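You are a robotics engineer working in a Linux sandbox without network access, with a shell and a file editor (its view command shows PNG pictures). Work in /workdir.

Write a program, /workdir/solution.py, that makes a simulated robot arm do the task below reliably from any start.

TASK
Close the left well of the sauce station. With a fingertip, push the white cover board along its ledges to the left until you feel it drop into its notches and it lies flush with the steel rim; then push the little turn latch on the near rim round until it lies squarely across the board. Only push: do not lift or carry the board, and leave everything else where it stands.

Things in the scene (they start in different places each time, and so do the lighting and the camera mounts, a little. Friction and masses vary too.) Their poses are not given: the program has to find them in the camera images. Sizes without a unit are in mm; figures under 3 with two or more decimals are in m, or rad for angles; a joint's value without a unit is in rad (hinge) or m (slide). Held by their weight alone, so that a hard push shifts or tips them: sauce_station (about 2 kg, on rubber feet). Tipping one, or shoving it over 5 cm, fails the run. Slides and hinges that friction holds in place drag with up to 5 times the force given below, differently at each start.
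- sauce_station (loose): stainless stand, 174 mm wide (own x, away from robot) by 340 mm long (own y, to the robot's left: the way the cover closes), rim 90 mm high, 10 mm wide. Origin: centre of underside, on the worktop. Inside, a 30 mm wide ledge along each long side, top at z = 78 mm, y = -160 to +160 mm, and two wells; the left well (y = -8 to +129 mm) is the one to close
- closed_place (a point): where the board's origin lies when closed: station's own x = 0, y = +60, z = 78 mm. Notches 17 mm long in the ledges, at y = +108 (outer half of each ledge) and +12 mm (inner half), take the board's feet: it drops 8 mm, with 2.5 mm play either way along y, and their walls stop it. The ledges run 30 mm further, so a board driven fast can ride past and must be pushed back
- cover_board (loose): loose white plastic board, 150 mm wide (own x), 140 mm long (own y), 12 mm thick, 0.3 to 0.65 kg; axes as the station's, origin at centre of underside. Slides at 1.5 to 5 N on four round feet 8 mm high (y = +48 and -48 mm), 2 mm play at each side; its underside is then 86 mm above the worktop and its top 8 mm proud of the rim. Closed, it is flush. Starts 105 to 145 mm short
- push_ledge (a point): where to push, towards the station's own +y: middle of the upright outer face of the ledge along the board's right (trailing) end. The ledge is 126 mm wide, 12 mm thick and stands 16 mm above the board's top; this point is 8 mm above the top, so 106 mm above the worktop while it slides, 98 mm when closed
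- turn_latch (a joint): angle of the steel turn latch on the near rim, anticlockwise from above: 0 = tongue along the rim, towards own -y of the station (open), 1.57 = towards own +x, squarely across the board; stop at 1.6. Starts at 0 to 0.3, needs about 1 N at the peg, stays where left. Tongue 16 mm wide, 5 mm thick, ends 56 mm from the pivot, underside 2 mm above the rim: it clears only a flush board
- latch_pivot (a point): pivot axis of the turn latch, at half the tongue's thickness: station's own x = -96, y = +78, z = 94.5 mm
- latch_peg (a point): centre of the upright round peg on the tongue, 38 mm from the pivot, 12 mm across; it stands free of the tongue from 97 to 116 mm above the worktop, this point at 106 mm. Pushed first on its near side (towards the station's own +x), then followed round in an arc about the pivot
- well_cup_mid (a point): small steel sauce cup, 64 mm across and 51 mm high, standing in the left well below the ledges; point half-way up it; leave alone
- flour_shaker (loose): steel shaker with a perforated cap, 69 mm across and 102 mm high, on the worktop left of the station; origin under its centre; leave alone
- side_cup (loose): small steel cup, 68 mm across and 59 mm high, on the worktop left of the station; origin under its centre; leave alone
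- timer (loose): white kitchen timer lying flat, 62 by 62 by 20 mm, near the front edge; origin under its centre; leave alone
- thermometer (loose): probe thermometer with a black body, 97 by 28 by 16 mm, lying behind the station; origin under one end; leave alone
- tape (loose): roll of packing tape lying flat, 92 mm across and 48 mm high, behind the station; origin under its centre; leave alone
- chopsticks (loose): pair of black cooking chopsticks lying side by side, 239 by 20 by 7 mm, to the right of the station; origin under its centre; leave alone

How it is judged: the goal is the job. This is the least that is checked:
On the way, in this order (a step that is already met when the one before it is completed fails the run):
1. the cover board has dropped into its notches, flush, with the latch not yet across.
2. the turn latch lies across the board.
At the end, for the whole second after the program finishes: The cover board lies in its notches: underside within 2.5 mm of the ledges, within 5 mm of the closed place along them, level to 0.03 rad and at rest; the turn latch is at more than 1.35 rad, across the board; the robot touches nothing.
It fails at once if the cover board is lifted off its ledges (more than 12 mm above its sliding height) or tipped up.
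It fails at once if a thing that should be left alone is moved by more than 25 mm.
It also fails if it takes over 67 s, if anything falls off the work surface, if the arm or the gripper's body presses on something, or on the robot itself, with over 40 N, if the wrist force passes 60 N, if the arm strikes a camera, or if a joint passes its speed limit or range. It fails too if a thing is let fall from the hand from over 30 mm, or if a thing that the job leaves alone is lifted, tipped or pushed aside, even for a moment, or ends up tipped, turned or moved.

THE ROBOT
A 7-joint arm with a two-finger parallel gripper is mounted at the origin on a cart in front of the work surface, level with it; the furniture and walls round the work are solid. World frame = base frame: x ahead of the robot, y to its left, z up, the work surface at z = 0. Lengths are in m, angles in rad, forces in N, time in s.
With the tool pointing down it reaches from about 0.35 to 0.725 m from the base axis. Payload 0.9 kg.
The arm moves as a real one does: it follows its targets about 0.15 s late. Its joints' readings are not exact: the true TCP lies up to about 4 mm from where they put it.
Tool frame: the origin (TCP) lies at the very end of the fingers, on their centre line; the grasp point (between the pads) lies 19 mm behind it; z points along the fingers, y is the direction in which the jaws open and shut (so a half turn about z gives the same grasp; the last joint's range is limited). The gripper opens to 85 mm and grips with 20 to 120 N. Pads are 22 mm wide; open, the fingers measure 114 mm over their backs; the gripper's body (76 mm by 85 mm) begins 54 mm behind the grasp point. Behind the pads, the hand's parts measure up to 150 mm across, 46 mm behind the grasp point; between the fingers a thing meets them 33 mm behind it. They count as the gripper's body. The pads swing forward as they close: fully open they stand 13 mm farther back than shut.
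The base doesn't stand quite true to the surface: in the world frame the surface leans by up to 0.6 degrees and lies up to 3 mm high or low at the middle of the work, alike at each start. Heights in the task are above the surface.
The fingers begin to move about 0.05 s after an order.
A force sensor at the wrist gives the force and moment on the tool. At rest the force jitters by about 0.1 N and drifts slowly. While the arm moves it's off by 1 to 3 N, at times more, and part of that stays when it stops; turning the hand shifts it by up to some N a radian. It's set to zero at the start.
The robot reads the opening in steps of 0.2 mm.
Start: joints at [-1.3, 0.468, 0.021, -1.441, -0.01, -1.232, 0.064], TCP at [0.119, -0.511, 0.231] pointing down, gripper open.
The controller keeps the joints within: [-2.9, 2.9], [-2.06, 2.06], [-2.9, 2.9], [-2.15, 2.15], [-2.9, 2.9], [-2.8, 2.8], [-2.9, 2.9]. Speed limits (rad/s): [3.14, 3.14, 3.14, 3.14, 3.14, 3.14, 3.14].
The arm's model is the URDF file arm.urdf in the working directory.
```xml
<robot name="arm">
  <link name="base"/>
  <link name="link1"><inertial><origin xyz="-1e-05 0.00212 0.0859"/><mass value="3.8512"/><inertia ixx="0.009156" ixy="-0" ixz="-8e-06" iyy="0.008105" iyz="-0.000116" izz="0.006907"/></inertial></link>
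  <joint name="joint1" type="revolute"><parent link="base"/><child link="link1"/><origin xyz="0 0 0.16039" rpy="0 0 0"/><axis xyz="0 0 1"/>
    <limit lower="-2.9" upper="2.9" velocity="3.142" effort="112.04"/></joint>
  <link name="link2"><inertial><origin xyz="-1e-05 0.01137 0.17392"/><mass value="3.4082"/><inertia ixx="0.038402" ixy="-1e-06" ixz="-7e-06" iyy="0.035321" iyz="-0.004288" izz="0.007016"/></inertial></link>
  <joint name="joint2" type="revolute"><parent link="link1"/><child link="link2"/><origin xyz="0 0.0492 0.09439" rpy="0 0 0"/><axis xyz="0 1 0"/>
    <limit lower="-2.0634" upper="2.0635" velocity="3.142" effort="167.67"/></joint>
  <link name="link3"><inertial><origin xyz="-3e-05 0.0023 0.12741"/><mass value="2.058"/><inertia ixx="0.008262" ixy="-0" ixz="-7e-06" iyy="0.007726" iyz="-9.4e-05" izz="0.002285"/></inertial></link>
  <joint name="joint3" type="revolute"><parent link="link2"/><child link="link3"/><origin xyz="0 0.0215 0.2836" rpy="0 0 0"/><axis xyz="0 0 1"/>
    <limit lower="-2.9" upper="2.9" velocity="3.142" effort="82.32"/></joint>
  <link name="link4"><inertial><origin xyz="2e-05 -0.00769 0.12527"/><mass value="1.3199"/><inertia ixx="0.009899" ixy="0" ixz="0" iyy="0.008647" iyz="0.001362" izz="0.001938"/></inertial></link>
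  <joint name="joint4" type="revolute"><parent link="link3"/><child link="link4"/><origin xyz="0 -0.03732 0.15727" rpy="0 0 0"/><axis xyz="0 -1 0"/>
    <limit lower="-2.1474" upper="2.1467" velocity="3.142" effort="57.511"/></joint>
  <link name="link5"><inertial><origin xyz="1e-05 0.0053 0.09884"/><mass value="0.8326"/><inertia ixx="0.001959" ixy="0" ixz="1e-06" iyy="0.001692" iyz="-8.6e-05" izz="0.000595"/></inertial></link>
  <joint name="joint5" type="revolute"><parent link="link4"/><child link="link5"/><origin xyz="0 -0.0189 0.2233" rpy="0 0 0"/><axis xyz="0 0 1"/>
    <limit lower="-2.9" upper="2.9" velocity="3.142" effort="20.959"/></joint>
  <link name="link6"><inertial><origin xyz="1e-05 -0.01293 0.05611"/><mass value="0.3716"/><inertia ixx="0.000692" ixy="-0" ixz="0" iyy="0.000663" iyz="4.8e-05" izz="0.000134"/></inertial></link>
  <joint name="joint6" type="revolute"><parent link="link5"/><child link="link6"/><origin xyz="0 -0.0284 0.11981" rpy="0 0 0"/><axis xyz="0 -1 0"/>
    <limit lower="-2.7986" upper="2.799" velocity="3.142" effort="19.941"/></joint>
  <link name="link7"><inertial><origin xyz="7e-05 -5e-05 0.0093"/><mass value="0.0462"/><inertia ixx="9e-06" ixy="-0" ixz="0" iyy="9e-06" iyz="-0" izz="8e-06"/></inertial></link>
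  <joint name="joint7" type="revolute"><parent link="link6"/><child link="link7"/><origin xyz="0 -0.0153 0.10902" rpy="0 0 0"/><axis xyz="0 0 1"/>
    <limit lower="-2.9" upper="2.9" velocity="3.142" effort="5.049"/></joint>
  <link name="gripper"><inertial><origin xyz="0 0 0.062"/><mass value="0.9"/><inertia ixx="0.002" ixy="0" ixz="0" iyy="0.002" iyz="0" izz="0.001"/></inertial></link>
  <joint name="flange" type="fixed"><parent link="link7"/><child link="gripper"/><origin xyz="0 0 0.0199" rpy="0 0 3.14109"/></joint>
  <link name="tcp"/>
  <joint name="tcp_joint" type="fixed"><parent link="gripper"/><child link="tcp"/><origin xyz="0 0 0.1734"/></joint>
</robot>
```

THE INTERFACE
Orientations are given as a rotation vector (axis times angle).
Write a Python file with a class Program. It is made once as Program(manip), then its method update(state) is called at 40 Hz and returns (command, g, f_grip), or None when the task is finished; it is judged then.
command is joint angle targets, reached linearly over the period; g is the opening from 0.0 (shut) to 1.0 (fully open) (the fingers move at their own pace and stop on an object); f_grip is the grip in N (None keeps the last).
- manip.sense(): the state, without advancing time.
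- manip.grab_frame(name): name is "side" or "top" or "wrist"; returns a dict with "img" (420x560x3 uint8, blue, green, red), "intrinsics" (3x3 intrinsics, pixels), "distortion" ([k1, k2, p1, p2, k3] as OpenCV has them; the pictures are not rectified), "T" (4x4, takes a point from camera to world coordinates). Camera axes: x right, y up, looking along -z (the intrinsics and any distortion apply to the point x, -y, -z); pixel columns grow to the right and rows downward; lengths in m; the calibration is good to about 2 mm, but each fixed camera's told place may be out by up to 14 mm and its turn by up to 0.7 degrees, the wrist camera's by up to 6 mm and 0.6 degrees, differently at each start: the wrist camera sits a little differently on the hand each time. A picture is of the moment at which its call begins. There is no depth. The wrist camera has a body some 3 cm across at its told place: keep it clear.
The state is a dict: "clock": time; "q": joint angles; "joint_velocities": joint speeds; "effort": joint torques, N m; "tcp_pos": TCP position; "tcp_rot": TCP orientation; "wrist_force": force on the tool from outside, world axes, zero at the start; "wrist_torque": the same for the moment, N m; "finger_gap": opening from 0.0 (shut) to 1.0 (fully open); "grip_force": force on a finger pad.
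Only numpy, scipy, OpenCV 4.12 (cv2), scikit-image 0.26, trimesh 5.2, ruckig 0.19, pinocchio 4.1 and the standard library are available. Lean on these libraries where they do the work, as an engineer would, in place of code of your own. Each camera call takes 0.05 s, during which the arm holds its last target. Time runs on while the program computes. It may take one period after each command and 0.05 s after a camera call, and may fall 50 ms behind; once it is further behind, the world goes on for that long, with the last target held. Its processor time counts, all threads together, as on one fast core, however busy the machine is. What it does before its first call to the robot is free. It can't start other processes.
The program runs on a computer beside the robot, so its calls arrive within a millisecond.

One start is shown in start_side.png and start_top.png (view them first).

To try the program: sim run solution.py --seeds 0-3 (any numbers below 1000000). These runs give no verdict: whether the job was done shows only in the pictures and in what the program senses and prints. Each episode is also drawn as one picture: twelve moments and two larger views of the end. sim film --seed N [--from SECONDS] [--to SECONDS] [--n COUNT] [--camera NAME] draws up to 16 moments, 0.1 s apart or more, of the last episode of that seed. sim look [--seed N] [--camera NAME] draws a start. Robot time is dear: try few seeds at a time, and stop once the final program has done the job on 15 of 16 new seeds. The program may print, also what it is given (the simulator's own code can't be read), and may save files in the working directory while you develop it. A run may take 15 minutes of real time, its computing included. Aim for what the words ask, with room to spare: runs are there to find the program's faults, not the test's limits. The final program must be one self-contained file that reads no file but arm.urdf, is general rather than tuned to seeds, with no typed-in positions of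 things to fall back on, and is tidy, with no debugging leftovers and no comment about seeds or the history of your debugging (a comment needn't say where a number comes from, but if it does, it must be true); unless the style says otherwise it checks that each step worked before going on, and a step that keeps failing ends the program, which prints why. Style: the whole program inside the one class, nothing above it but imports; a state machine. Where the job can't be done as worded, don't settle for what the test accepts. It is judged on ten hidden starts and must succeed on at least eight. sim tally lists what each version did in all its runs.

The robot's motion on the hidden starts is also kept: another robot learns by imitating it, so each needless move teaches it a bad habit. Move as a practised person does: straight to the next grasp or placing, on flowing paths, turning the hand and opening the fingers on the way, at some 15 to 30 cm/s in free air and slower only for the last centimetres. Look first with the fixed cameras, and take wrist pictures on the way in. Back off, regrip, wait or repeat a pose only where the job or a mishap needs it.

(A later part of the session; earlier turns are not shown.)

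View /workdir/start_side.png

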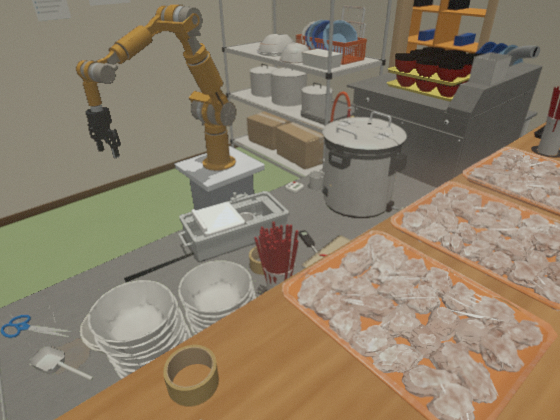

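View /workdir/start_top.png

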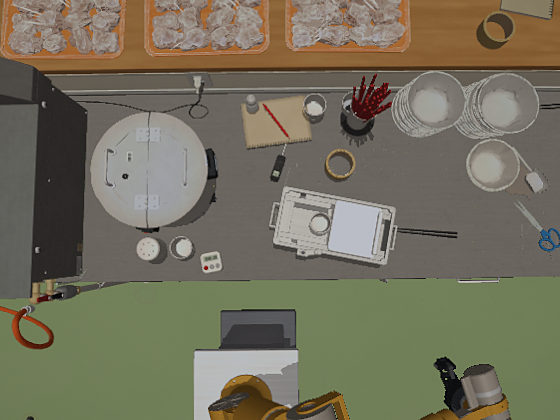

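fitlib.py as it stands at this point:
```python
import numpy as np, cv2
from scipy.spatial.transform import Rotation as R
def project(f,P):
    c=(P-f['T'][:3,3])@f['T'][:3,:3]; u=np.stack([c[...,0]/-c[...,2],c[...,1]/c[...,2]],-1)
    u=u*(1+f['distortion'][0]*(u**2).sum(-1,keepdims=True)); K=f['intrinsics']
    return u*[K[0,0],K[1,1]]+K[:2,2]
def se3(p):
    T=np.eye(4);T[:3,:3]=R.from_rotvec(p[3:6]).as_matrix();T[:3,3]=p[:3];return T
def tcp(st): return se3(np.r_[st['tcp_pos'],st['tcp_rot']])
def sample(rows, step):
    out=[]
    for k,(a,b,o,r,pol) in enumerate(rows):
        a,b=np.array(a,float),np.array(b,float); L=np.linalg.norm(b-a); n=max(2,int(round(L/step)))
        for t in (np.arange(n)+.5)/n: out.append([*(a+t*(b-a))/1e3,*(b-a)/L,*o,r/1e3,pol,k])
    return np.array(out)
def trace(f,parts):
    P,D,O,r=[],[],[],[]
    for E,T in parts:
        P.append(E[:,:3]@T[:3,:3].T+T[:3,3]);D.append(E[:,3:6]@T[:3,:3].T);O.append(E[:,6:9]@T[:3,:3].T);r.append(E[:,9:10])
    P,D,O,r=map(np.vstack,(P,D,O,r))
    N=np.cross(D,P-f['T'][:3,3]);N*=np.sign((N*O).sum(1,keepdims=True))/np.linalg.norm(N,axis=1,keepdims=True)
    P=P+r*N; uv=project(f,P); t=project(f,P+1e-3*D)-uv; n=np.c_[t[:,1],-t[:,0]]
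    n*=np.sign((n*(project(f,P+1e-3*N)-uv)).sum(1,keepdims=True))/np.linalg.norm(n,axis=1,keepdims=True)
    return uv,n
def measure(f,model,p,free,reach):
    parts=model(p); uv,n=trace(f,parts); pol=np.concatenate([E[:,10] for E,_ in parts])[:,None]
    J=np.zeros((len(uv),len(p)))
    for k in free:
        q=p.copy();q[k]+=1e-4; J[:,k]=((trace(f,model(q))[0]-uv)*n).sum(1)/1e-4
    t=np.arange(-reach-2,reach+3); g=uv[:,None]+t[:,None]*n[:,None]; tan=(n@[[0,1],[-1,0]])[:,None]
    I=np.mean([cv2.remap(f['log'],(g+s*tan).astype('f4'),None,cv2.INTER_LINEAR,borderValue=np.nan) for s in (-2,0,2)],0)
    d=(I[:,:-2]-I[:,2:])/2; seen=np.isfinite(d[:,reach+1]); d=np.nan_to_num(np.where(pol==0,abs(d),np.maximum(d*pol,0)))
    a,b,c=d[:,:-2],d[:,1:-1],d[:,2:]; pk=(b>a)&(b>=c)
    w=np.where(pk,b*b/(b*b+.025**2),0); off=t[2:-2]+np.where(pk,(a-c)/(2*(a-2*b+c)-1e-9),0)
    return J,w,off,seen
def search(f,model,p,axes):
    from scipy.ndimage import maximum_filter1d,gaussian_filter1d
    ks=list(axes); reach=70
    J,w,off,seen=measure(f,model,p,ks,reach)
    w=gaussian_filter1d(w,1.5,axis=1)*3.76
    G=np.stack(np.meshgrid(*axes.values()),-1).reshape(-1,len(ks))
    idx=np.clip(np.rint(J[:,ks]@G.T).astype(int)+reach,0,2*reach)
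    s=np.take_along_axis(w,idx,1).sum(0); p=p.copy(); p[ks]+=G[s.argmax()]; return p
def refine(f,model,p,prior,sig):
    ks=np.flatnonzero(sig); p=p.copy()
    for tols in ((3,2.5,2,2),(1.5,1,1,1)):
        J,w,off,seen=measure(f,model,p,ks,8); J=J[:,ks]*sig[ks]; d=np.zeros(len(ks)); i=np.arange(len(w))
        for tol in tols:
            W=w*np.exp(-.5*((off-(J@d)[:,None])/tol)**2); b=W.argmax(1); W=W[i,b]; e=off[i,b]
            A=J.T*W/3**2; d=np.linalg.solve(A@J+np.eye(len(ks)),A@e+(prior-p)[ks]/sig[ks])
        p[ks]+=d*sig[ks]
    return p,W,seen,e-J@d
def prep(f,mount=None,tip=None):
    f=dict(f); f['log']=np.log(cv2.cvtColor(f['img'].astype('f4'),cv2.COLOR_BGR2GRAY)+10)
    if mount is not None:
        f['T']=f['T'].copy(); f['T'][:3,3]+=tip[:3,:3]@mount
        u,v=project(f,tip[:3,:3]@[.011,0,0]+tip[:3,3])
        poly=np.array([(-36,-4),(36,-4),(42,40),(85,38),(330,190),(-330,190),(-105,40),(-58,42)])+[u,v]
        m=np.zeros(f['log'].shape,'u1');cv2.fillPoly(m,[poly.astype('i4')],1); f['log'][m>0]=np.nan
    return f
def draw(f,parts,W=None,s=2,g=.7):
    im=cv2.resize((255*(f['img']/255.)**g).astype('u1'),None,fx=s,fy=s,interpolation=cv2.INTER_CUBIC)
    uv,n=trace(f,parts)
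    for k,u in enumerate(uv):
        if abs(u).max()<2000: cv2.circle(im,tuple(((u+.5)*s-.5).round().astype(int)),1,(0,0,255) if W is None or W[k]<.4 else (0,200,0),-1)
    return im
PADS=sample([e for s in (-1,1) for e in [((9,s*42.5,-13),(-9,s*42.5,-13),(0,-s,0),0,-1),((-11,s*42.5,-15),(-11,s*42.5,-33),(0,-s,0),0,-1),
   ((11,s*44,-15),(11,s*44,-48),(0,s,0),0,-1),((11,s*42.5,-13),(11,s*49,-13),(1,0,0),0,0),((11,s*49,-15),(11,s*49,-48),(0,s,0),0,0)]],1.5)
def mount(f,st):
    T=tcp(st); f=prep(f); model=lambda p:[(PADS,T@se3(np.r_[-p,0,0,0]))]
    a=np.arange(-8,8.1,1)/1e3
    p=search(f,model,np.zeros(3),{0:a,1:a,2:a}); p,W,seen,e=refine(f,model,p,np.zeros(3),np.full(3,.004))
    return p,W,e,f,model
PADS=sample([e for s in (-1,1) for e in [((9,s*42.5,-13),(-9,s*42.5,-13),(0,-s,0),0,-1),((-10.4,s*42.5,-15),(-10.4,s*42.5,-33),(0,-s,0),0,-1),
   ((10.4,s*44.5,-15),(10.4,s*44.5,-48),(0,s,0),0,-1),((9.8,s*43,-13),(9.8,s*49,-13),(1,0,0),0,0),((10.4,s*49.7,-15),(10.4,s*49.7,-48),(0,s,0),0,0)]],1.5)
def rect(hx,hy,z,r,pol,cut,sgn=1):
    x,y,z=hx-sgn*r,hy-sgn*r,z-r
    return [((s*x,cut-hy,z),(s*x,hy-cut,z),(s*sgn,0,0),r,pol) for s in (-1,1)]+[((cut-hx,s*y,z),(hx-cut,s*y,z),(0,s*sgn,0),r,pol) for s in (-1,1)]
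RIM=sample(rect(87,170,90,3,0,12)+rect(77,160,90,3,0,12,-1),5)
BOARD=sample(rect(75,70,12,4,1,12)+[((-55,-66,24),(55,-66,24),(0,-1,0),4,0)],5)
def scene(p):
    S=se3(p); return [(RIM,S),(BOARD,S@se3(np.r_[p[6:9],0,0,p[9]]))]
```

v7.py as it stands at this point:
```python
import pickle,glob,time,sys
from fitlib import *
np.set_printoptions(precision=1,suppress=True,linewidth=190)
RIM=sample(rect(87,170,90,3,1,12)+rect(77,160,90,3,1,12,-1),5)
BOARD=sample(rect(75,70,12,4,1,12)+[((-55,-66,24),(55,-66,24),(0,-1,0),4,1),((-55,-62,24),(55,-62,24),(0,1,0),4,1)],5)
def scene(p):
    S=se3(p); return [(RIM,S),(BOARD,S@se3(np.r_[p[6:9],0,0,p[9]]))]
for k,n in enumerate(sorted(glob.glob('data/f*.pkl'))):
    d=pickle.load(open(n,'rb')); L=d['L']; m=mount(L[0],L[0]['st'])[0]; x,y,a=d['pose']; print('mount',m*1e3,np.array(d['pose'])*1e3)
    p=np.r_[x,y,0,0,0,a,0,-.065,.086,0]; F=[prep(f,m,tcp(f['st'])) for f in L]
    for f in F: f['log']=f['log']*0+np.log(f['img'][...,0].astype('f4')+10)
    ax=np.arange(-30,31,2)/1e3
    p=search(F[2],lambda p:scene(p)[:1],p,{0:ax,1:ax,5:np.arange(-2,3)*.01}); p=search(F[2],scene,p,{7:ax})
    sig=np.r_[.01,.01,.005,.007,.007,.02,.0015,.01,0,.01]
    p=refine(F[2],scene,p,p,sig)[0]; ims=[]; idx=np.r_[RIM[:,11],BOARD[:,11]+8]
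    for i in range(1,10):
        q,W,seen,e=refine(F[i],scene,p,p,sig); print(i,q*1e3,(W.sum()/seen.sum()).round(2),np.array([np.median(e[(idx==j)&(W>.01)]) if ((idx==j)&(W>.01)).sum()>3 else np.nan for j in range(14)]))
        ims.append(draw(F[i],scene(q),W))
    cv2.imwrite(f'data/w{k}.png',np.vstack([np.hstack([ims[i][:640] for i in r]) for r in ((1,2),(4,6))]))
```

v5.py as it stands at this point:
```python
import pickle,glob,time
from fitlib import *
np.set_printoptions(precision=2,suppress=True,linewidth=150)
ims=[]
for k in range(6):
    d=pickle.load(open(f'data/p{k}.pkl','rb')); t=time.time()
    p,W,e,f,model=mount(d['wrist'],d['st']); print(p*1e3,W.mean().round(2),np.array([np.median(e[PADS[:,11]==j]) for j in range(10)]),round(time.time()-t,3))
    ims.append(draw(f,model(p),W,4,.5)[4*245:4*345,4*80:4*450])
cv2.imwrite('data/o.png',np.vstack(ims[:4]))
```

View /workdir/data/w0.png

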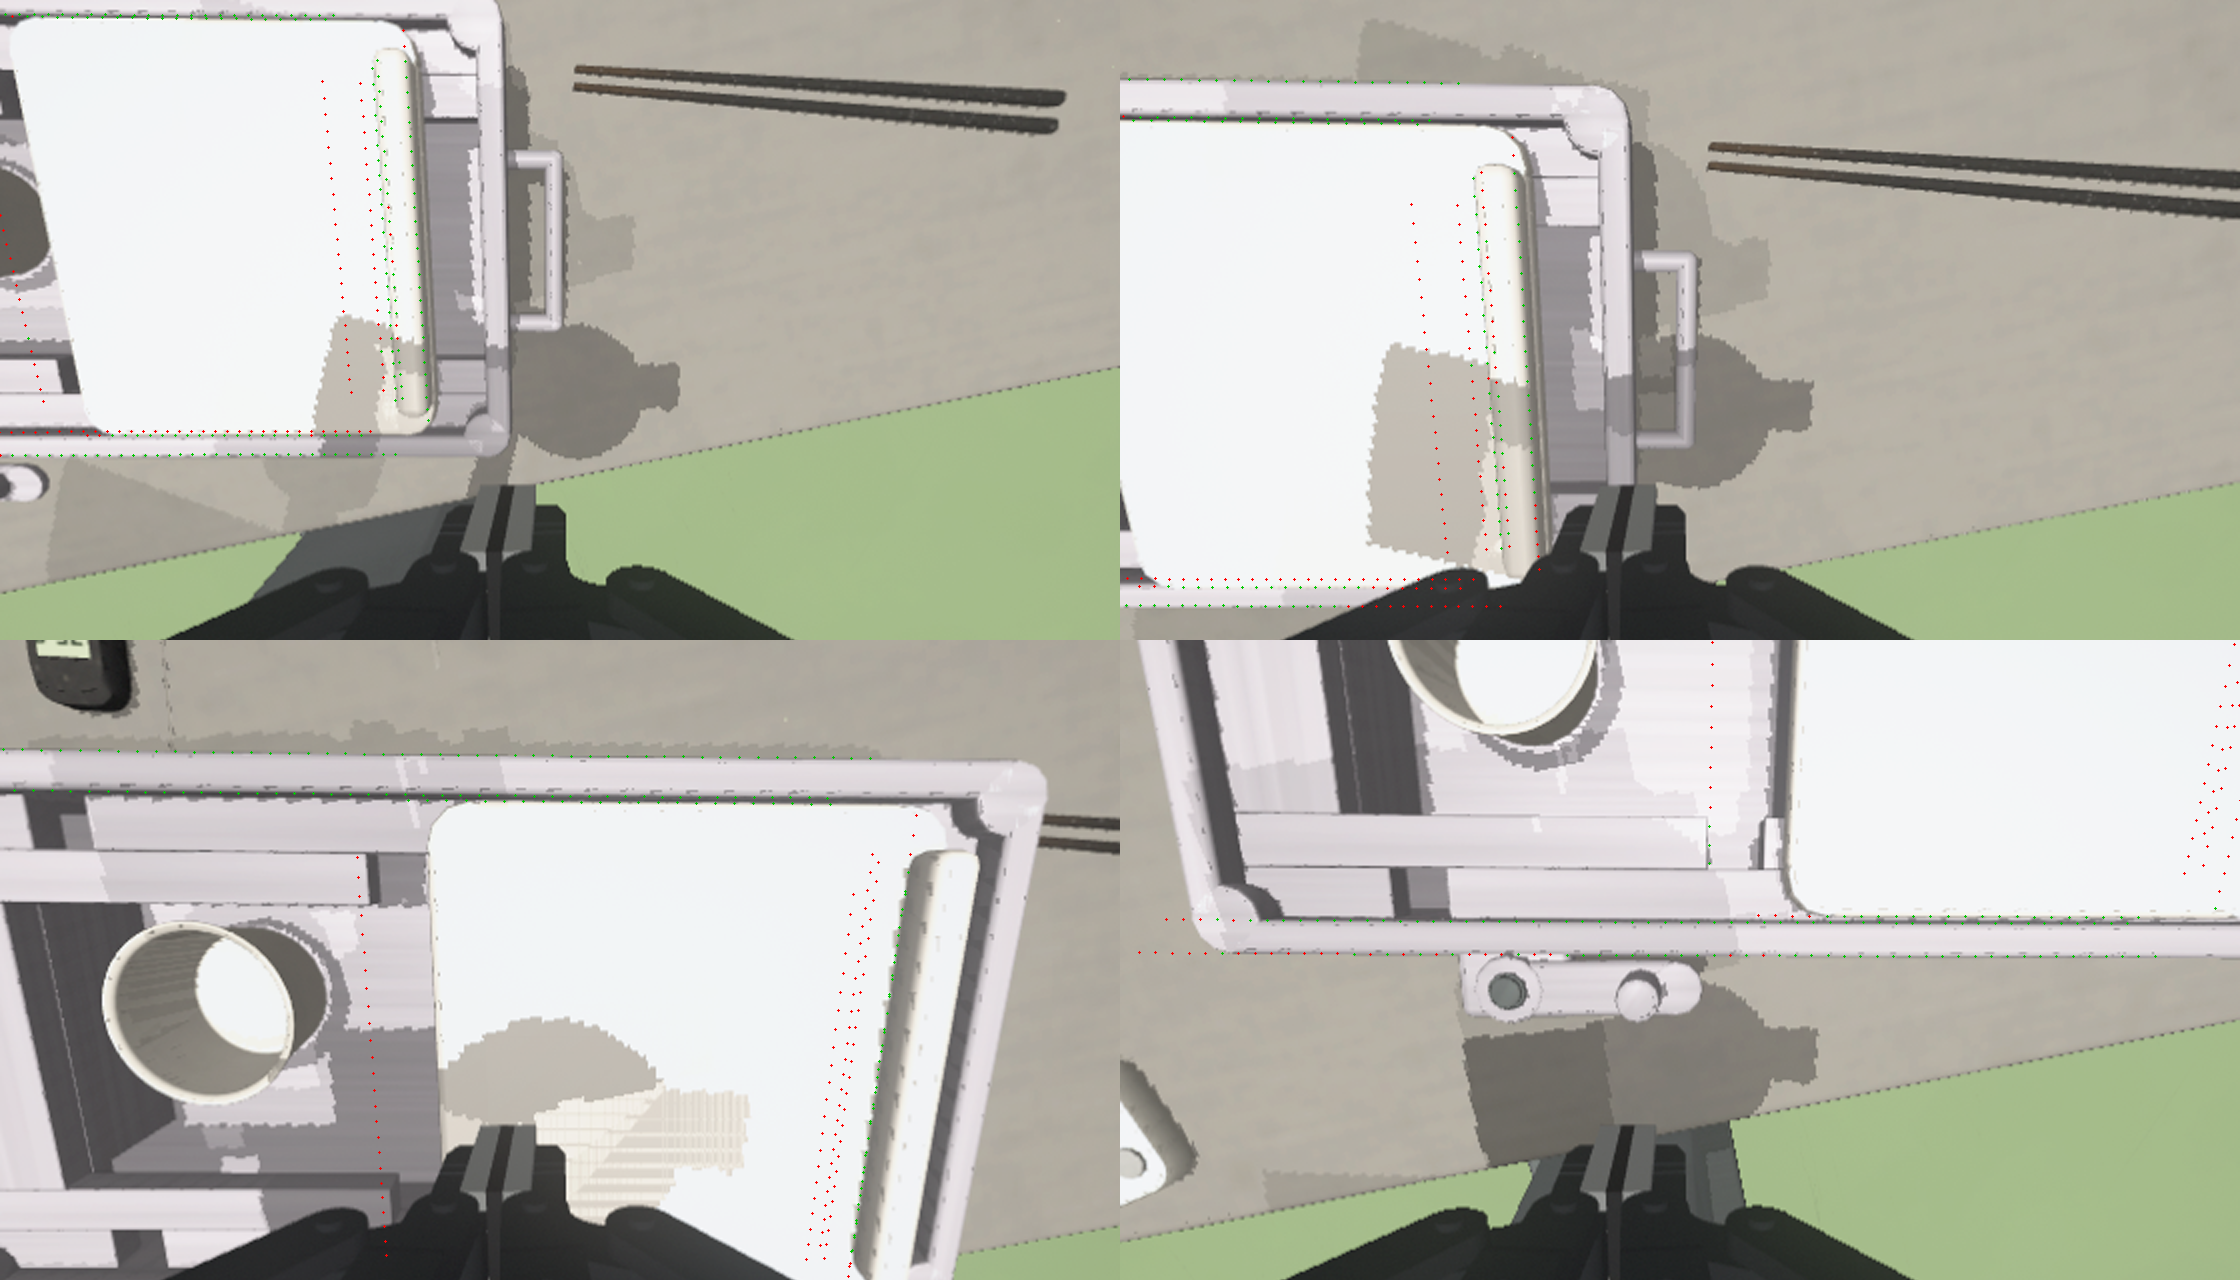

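```bash
cd /workdir; python3 - <<'E'
s=open('fitlib.py').read()
s=s.replace("    P=P+r*N;","    N=np.where(N[:,2:]*(r>0)<0,.85*O+[0,0,.53],N)\n    P=P+r*N;")
s=s.replace("p[ks]+=G[s.argmax()]; return p","p[ks]+=G[s.argmax()]; far=abs(G-G[s.argmax()])[:,:2].max(1)>.007; print('   margin',s.max().round(),s[far].max().round(),end=''); return p")
s=s.replace("cv2.cvtColor(f['img'].astype('f4'),cv2.COLOR_BGR2GRAY)","f['img'][...,0].astype('f4')")
open('fitlib.py','w').write(s)
s=open('v7.py').read()
s=s.replace("    for f in F: f['log']=f['log']*0+np.log(f['img'][...,0].astype('f4')+10)\n","")
s=s.replace("    p=search(F[2],lambda p:scene(p)[:1],p,{0:ax,1:ax,5:np.arange(-2,3)*.01}); p=search(F[2],scene,p,{7:ax})","""    top=prep(d['top']); p=refine(top,lambda p:scene(p)[:1],p,p,np.r_[.01,.01,.02,0,0,.03,0,0,0,0])[0]; p=search(top,scene,p,{7:np.arange(-24,25)/1e3}); print('top',p*1e3); p[2]=0
    p=search(F[2],scene,p,{0:ax,1:ax,5:np.arange(-1,2)*.012,7:np.array([-.003,0,.003])}); print()""")
open('v7.py','w').write(s)
E
python3 v7.py
```

```text
   margin 127.0 57.0mount [-1.1  1.1 -3.1] [ 519.8 -209.7 -209.4]
   margin 444.0 411.0top [ 519.9 -208.9   -4.4    0.     0.  -221.1    0.   -74.    86.     0. ]
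   margin 210.0 181.0
1 [ 533.  -213.4    2.6    9.9   -1.2 -212.4   -0.3  -71.3   86.    -2.5] 0.83 [-0.6  nan -0.3  nan -0.5  nan -0.3  nan -0.   nan  0.   0.4 -0.  -1.6]
2 [ 532.8 -212.3    0.1   15.1   -2.6 -214.1   -0.2  -70.6   86.    -0.9] 0.72 [-0.5  nan -0.5  nan -1.4 -0.1 -1.3  nan -0.8 -0.4  0.1  0.8  0.  -1.1]
3 [ 532.1 -212.7   -0.2   10.4   -0.9 -213.4    0.2  -71.    86.    -1.3] 0.77 [ 0.3 -0.1 -0.5  nan  nan -0.2 -1.3  nan -0.3 -0.  -0.   1.7 -0.3 -1.1]
4 [ 532.1 -213.    -0.5    9.5   -0.7 -213.2    0.3  -70.9   86.    -1.4] 0.76 [ 0.6 -0.1 -0.5  nan  nan -0.1 -1.3  nan -0.2  0.  -0.1  nan -0.1 -1.2]
5 [ 531.3 -212.4   -1.6   12.2    2.8 -213.1    0.1  -70.4   86.    -0.8] 0.83 [ 0.6 -0.   0.3  nan -0.2 -0.1  0.3  nan  nan  0.   nan -0.2 -0.   0.3]
6 [ 531.5 -212.6   -1.5   11.4    1.3 -214.2    0.2  -70.4   86.     1.1] 0.78 [-0.3  nan  0.7  nan  0.1  nan  0.1 -0.2 -0.   nan  nan -0.3 -0.2  0.3]
7 [ 532.  -212.    -2.3    8.9   -1.4 -213.5    0.1  -71.3   86.     0.5] 0.84 [-0.4  nan  nan  0.7 -0.3  nan  nan  0.7 -0.1  nan  nan  0.1  nan  nan]
8 [ 531.4 -211.7   -1.5   12.9    0.9 -214.1    0.4  -70.6   86.     0.3] 0.81 [-0.   nan  0.4  0.3 -0.   nan  0.1  0.1 -0.1  nan -1.  -1.1 -0.2  0.5]
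9 [ 531.4 -213.5   -2.     5.9   -1.2 -214.2   -0.   -70.3   86.    -1.2] 0.88 [-0.3  0.2  nan  0.  -0.1  0.3  nan -0.   nan  0.1  nan  0.   nan  nan]
   margin 123.0 56.0mount [-0.5  1.   3.9] [ 526.5 -266.5  -69.8]
   margin 441.0 418.0top [ 524.7 -261.9   12.3    0.     0.   -68.3    0.   -72.    86.     0. ]
   margin 187.0 180.0
1 [ 526.6 -249.5   -3.4    2.6    0.6  -77.7   -0.1  -68.    86.    -2.5] 0.66 [-0.5  nan -0.2  nan -0.5  nan -0.9  nan -0.   nan  0.   nan -0.3 -2.4]
2 [ 526.4 -249.6   -0.8    4.4    0.8  -77.8   -0.4  -68.3   86.    -2.5] 0.62 [-0.  -0.1 -0.2  nan -2.3 -0.3 -1.1  nan -0.2 -0.2  0.4  2.8 -0.3 -1.8]
3 [ 526.  -249.7   -0.6    3.5    0.8  -75.6   -0.9  -68.4   86.    -1.3] 0.56 [ 0.5 -0.2 -0.3  nan  nan -0.6 -1.1  nan -0.3 -0.7 -0.1  nan  0.1  nan]
4 [ 526.3 -249.9   -1.1    3.4    1.2  -77.4   -0.4  -68.1   86.     0.7] 0.47 [ nan -0.5 -0.3  nan  nan -0.9 -1.   nan  nan -0.  -0.2  nan  0.5  nan]
5 [ 525.  -248.9   -2.3    3.2    3.4  -77.8    1.8  -67.9   86.    -0.3] 0.8 [ nan -0.4  0.2  nan -2.8 -0.3  0.3  nan  nan  0.2 -0.1 -0.1  0.1  0.5]
6 [ 524.2 -249.8   -3.1    3.     2.   -74.1   -0.5  -68.1   86.    -1.3] 0.66 [ 0.1  nan  0.4  nan  0.1  nan  0.3  nan  0.   nan  nan -0.1 -0.1  0.1]
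7 [ 525.  -248.6   -2.     2.5   -0.1  -77.5   -0.4  -69.5   86.    -0.5] 0.76 [-0.6  nan  nan  nan -0.2  nan  nan -0.1  0.   nan  nan  0.2  nan  nan]
8 [ 524.9 -247.8   -1.5   10.1    1.6  -78.4   -0.5  -68.2   86.     0.3] 0.76 [-0.3 -0.9  0.2  0.5 -0.1 -0.2 -0.3  0.1 -0.6 -0.2 -2.1 -0.6 -0.2  0.2]
9 [ 524.1 -251.4   -1.2    2.7   -0.5  -81.1   -0.8  -66.3   86.     0.1] 0.79 [-0.3  0.2  nan  nan -0.4  0.2  nan  0.   nan -0.2  nan -0.1  nan  nan]
   margin 100.0 47.0mount [4.3 0.6 0.5] [ 544.5 -243.  -244.3]
   margin 456.0 425.0top [ 543.3 -242.6   14.2    0.     0.  -249.6    0.   -57.    86.     0. ]
   margin 241.0 172.0
1 [ 536.7 -246.8   -0.9    8.9   -0.3 -258.9    0.   -56.3   86.    -1.5] 0.82 [-0.2  nan -0.2  nan -0.4 -1.7 -0.1  nan -0.3 -0.9  0.2  0.5 -0.2 -1.7]
2 [ 536.3 -245.8   -0.9   10.3   -1.4 -259.8    0.4  -56.2   86.    -0.9] 0.79 [-0.1 -0.3 -0.2  nan -1.7 -0.3 -0.3  nan -0.6 -0.3  0.2  0.6 -0.2 -1.2]
3 [ 536.2 -245.6   -1.2    7.    -0.  -258.7    0.3  -56.4   86.    -1.3] 0.83 [ 0.2 -0.2 -0.2  nan  nan -0.3 -0.1  nan -0.2  0.   0.   nan -0.3 -1. ]
4 [ 536.6 -245.4   -1.4    7.4   -0.  -258.6    0.   -56.3   86.    -0.5] 0.78 [ nan -0.4 -0.2  nan  nan -0.4 -0.2  nan  nan  0.  -0.1  nan  0.  -1.7]
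5 [ 534.3 -245.5   -1.9    8.     0.9 -258.3    0.1  -54.8   86.    -2. ] 0.73 [ 1.2 -0.3  0.4  nan -0.5 -0.9  0.3  nan  nan  0.   nan -0.1  0.3  0.4]
6 [ 533.5 -245.8   -1.    10.2    1.5 -261.2    0.9  -55.5   86.    -1.1] 0.67 [ 0.   nan -1.2  0.3 -0.1  nan -0.2 -0.   0.1  nan -0.5 -0.4 -0.4  1.2]
7 [ 533.2 -244.5   -2.9    6.5   -0.4 -259.6    0.4  -57.5   86.    -1.1] 0.86 [-0.2  nan  nan -0.2 -0.1  nan  nan -0.3 -0.   nan  nan -0.   nan  nan]
8 [ 533.6 -245.5   -1.1    6.7    0.7 -258.     0.3  -55.7   86.    -0.5] 0.83 [-0.2 -0.2  0.5  0.2  0.1  0.  -0.1 -0.2 -0.7 -0.4  nan -0.4 -0.1  0.2]
9 [ 533.8 -245.    -1.2    6.7   -1.7 -259.4    0.   -55.5   86.    -0.1] 0.88 [-0.1  0.3  nan -0.  -0.   0.4  nan -0.   nan -0.3  nan  0.3  nan  nan]
   margin 109.0 58.0mount [ 0.1 -0.6  5.6] [ 549.8 -249.4 -139.6]
   margin 441.0 424.0top [ 546.6 -247.1   11.1    0.     0.  -138.8    0.   -60.    86.     0. ]
   margin 219.0 178.0
1 [ 548.8 -241.1   -2.4    4.9    0.7 -148.8    0.9  -60.    86.    -1.7] 0.85 [-0.1  nan -0.3  nan -0.   nan -0.8  nan -0.   nan -0.2  nan -0.  -1.1]
2 [ 548.5 -240.9   -0.4    7.8    0.8 -149.9    1.1  -60.2   86.    -1.9] 0.77 [-0.  -0.  -0.4  nan -0.7 -1.6 -0.9  nan -0.6 -0.4 -0.1  1.9 -0.1 -1.1]
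3 [ 548.4 -241.2   -0.3    6.3    1.6 -150.5    1.1  -60.2   86.    -2.5] 0.76 [ 0.4 -0.2 -0.5  nan  nan -0.4 -0.5  nan -0.2 -0.1 -0.3  nan  0.2 -1.8]
4 [ 548.6 -241.1   -1.8    6.1    1.9 -151.     1.7  -60.1   86.    -0.5] 0.72 [ nan -0.4 -0.3  nan  nan -0.4 -0.4  nan  2.3  0.  -0.5  nan  0.3 -1.4]
5 [ 547.4 -240.4   -2.     7.5    4.4 -150.1    1.5  -59.7   86.    -1. ] 0.77 [ 2.7 -0.3  0.4  nan -1.7 -0.4  0.5  nan  nan  0.1  nan -0.3  0.   0.4]
6 [ 546.6 -241.4   -3.3    3.4    2.  -147.4    1.3  -59.9   86.    -0.6] 0.8 [-0.   nan  0.7  nan  0.1  nan  0.4  nan -0.1  nan  nan -0.1  0.1  0.6]
7 [ 547.7 -240.9   -1.1    5.1    1.4 -149.2    0.8  -60.2   86.    -1.1] 0.92 [-0.1  nan  nan  1.3 -0.1  nan  nan  0.3  0.   nan  nan  0.   nan  nan]
8 [ 547.4 -239.4   -1.5   10.1    2.2 -149.8    0.9  -60.1   86.    -0.1] 0.81 [-0.1 -0.3  0.6  0.4  0.  -0.2 -0.   0.  -0.3 -0.2  nan -1.1 -0.2  0.6]
9 [ 547.2 -241.8   -1.5    3.7    0.3 -151.3    0.9  -59.2   86.    -0.2] 0.85 [-0.1  0.3  nan -2.7 -0.1  0.5  nan -0.1  nan -0.1  nan -0.   nan  nan]
   margin 118.0 61.0mount [-4.4 -0.1 -1.2] [ 557.7 -208.2 -174.5]
   margin 439.0 418.0top [ 558.5 -205.2   -0.8    0.     0.  -185.6    0.   -75.    86.     0. ]
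   margin 226.0 196.0
1 [ 564.  -206.7    1.6    6.5   -0.  -188.6   -0.3  -70.4   86.    -2.9] 0.76 [-0.8  nan -0.5  nan -0.8  nan -1.   nan -0.   nan -0.   0.9 -0.  -1.2]
2 [ 563.4 -205.2   -1.1    6.6   -0.6 -189.1   -0.5  -70.    86.    -1.7] 0.76 [-0.1 -0.2 -0.4  nan -1.9 -0.2 -0.9  nan -0.2 -0.2  0.   1.5 -0.3 -1. ]
3 [ 563.  -205.    -0.4    4.7    0.7 -190.1    0.2  -70.2   86.    -0.3] 0.73 [-0.5 -0.3 -0.5  nan  nan -0.2 -1.   nan  0.4  0.2 -0.1  nan -0.2 -2. ]
4 [ 563.5 -204.5   -4.1    5.3    0.4 -189.9    0.7  -69.5   86.    -1. ] 0.76 [-0.2 -0.2 -0.4  nan  nan -0.2 -0.5  nan -0.5  0.1 -0.1  nan -0.1 -1.8]
5 [ 560.9 -204.3   -2.5    5.4    2.7 -189.1    0.8  -69.6   86.    -0.3] 0.78 [-0.7 -0.3  0.4  nan -1.  -0.3  0.4  nan  nan  0.1  1.8 -0.2  0.2  1.2]
6 [ 560.4 -205.2   -2.2    5.3    2.  -190.1   -0.5  -69.8   86.     0.4] 0.66 [-0.3  nan  0.8  nan -0.4  nan  0.2 -2.5 -0.1  nan  nan -0.2  0.2  1.5]
7 [ 560.6 -204.1   -2.4    4.8   -0.3 -189.7   -0.7  -70.9   86.    -0.2] 0.88 [-0.3  nan  nan  0.5 -0.2  nan  nan  0.6  0.   nan  nan  0.1  nan  nan]
8 [ 560.9 -204.2   -1.6    6.2   -0.2 -187.8   -0.5  -70.    86.    -0.7] 0.77 [-0.3  nan  0.4  0.3 -0.   0.1 -0.1 -0.2 -0.4 -0.2  nan -0.7 -0.   0.8]
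9 [ 560.4 -204.9   -1.1    3.9   -1.9 -191.8   -0.8  -68.7   86.    -0.6] 0.87 [-0.1  0.4  nan -0.2 -0.1  0.4  nan -0.3  nan -0.4  nan  0.   nan  nan]
```

```bash
cd /workdir; cat > v8.py <<'E'
exec(open('v7.py').read().split("for k,n in")[0])
rows=[]
for k,n in enumerate(sorted(glob.glob('data/f*.pkl'))):
    d=pickle.load(open(n,'rb')); L=d['L']; m=mount(L[0],L[0]['st'])[0]; x,y,a=d['pose']
    p=np.r_[x,y,0,0,0,a,0,-.065,.086,0]; F=[prep(f,m,tcp(f['st'])) for f in L]; ax=np.arange(-30,31,2)/1e3
    top=prep(d['top']); p=refine(top,lambda p:scene(p)[:1],p,p,np.r_[.01,.01,.02,0,0,.03,0,0,0,0])[0]; p=search(top,scene,p,{7:np.arange(-24,25)/1e3}); p[2]=0
    p=search(F[2],scene,p,{0:ax,1:ax,5:np.arange(-1,2)*.012,7:np.array([-.003,0,.003])})
    sig=np.r_[.01,.01,.005,.007,.007,.02,.0015,.01,0,.01]; p=refine(F[2],scene,p,p,sig)[0]
    def ortho(i,x0,y0,z):
        q=refine(F[i],scene,p,p,sig)[0]; S=se3(q); g=np.mgrid[:440,:440].transpose(1,2,0)/4
        P=np.dstack([x0-g[...,0],y0-g[...,1],np.full((440,440),z)])/1e3
        im=cv2.remap(F[i]['img'],project(F[i],P@S[:3,:3].T+S[:3,3]).astype('f4'),None,cv2.INTER_CUBIC); im=(255*(im/255.)**.7).astype('u1')
        im[::40,::4]=im[::4,::40]=(0,0,255); return im
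    if k in (0,2,4): rows.append(np.hstack([ortho(1,50,-140,60),ortho(3,50,-140,60),ortho(7,-40,110,97),ortho(9,-40,110,97)]))
cv2.imwrite('data/o.png',np.vstack(rows))
E
python3 v8.py
```

View /workdir/data/o.png

```text
   margin 127.0 57.0   margin 444.0 411.0   margin 210.0 181.0   margin 123.0 56.0   margin 441.0 418.0   margin 187.0 180.0   margin 100.0 47.0   margin 456.0 425.0   margin 241.0 172.0   margin 109.0 58.0   margin 441.0 424.0   margin 219.0 178.0   margin 118.0 61.0   margin 439.0 418.0   margin 226.0 196.0
```

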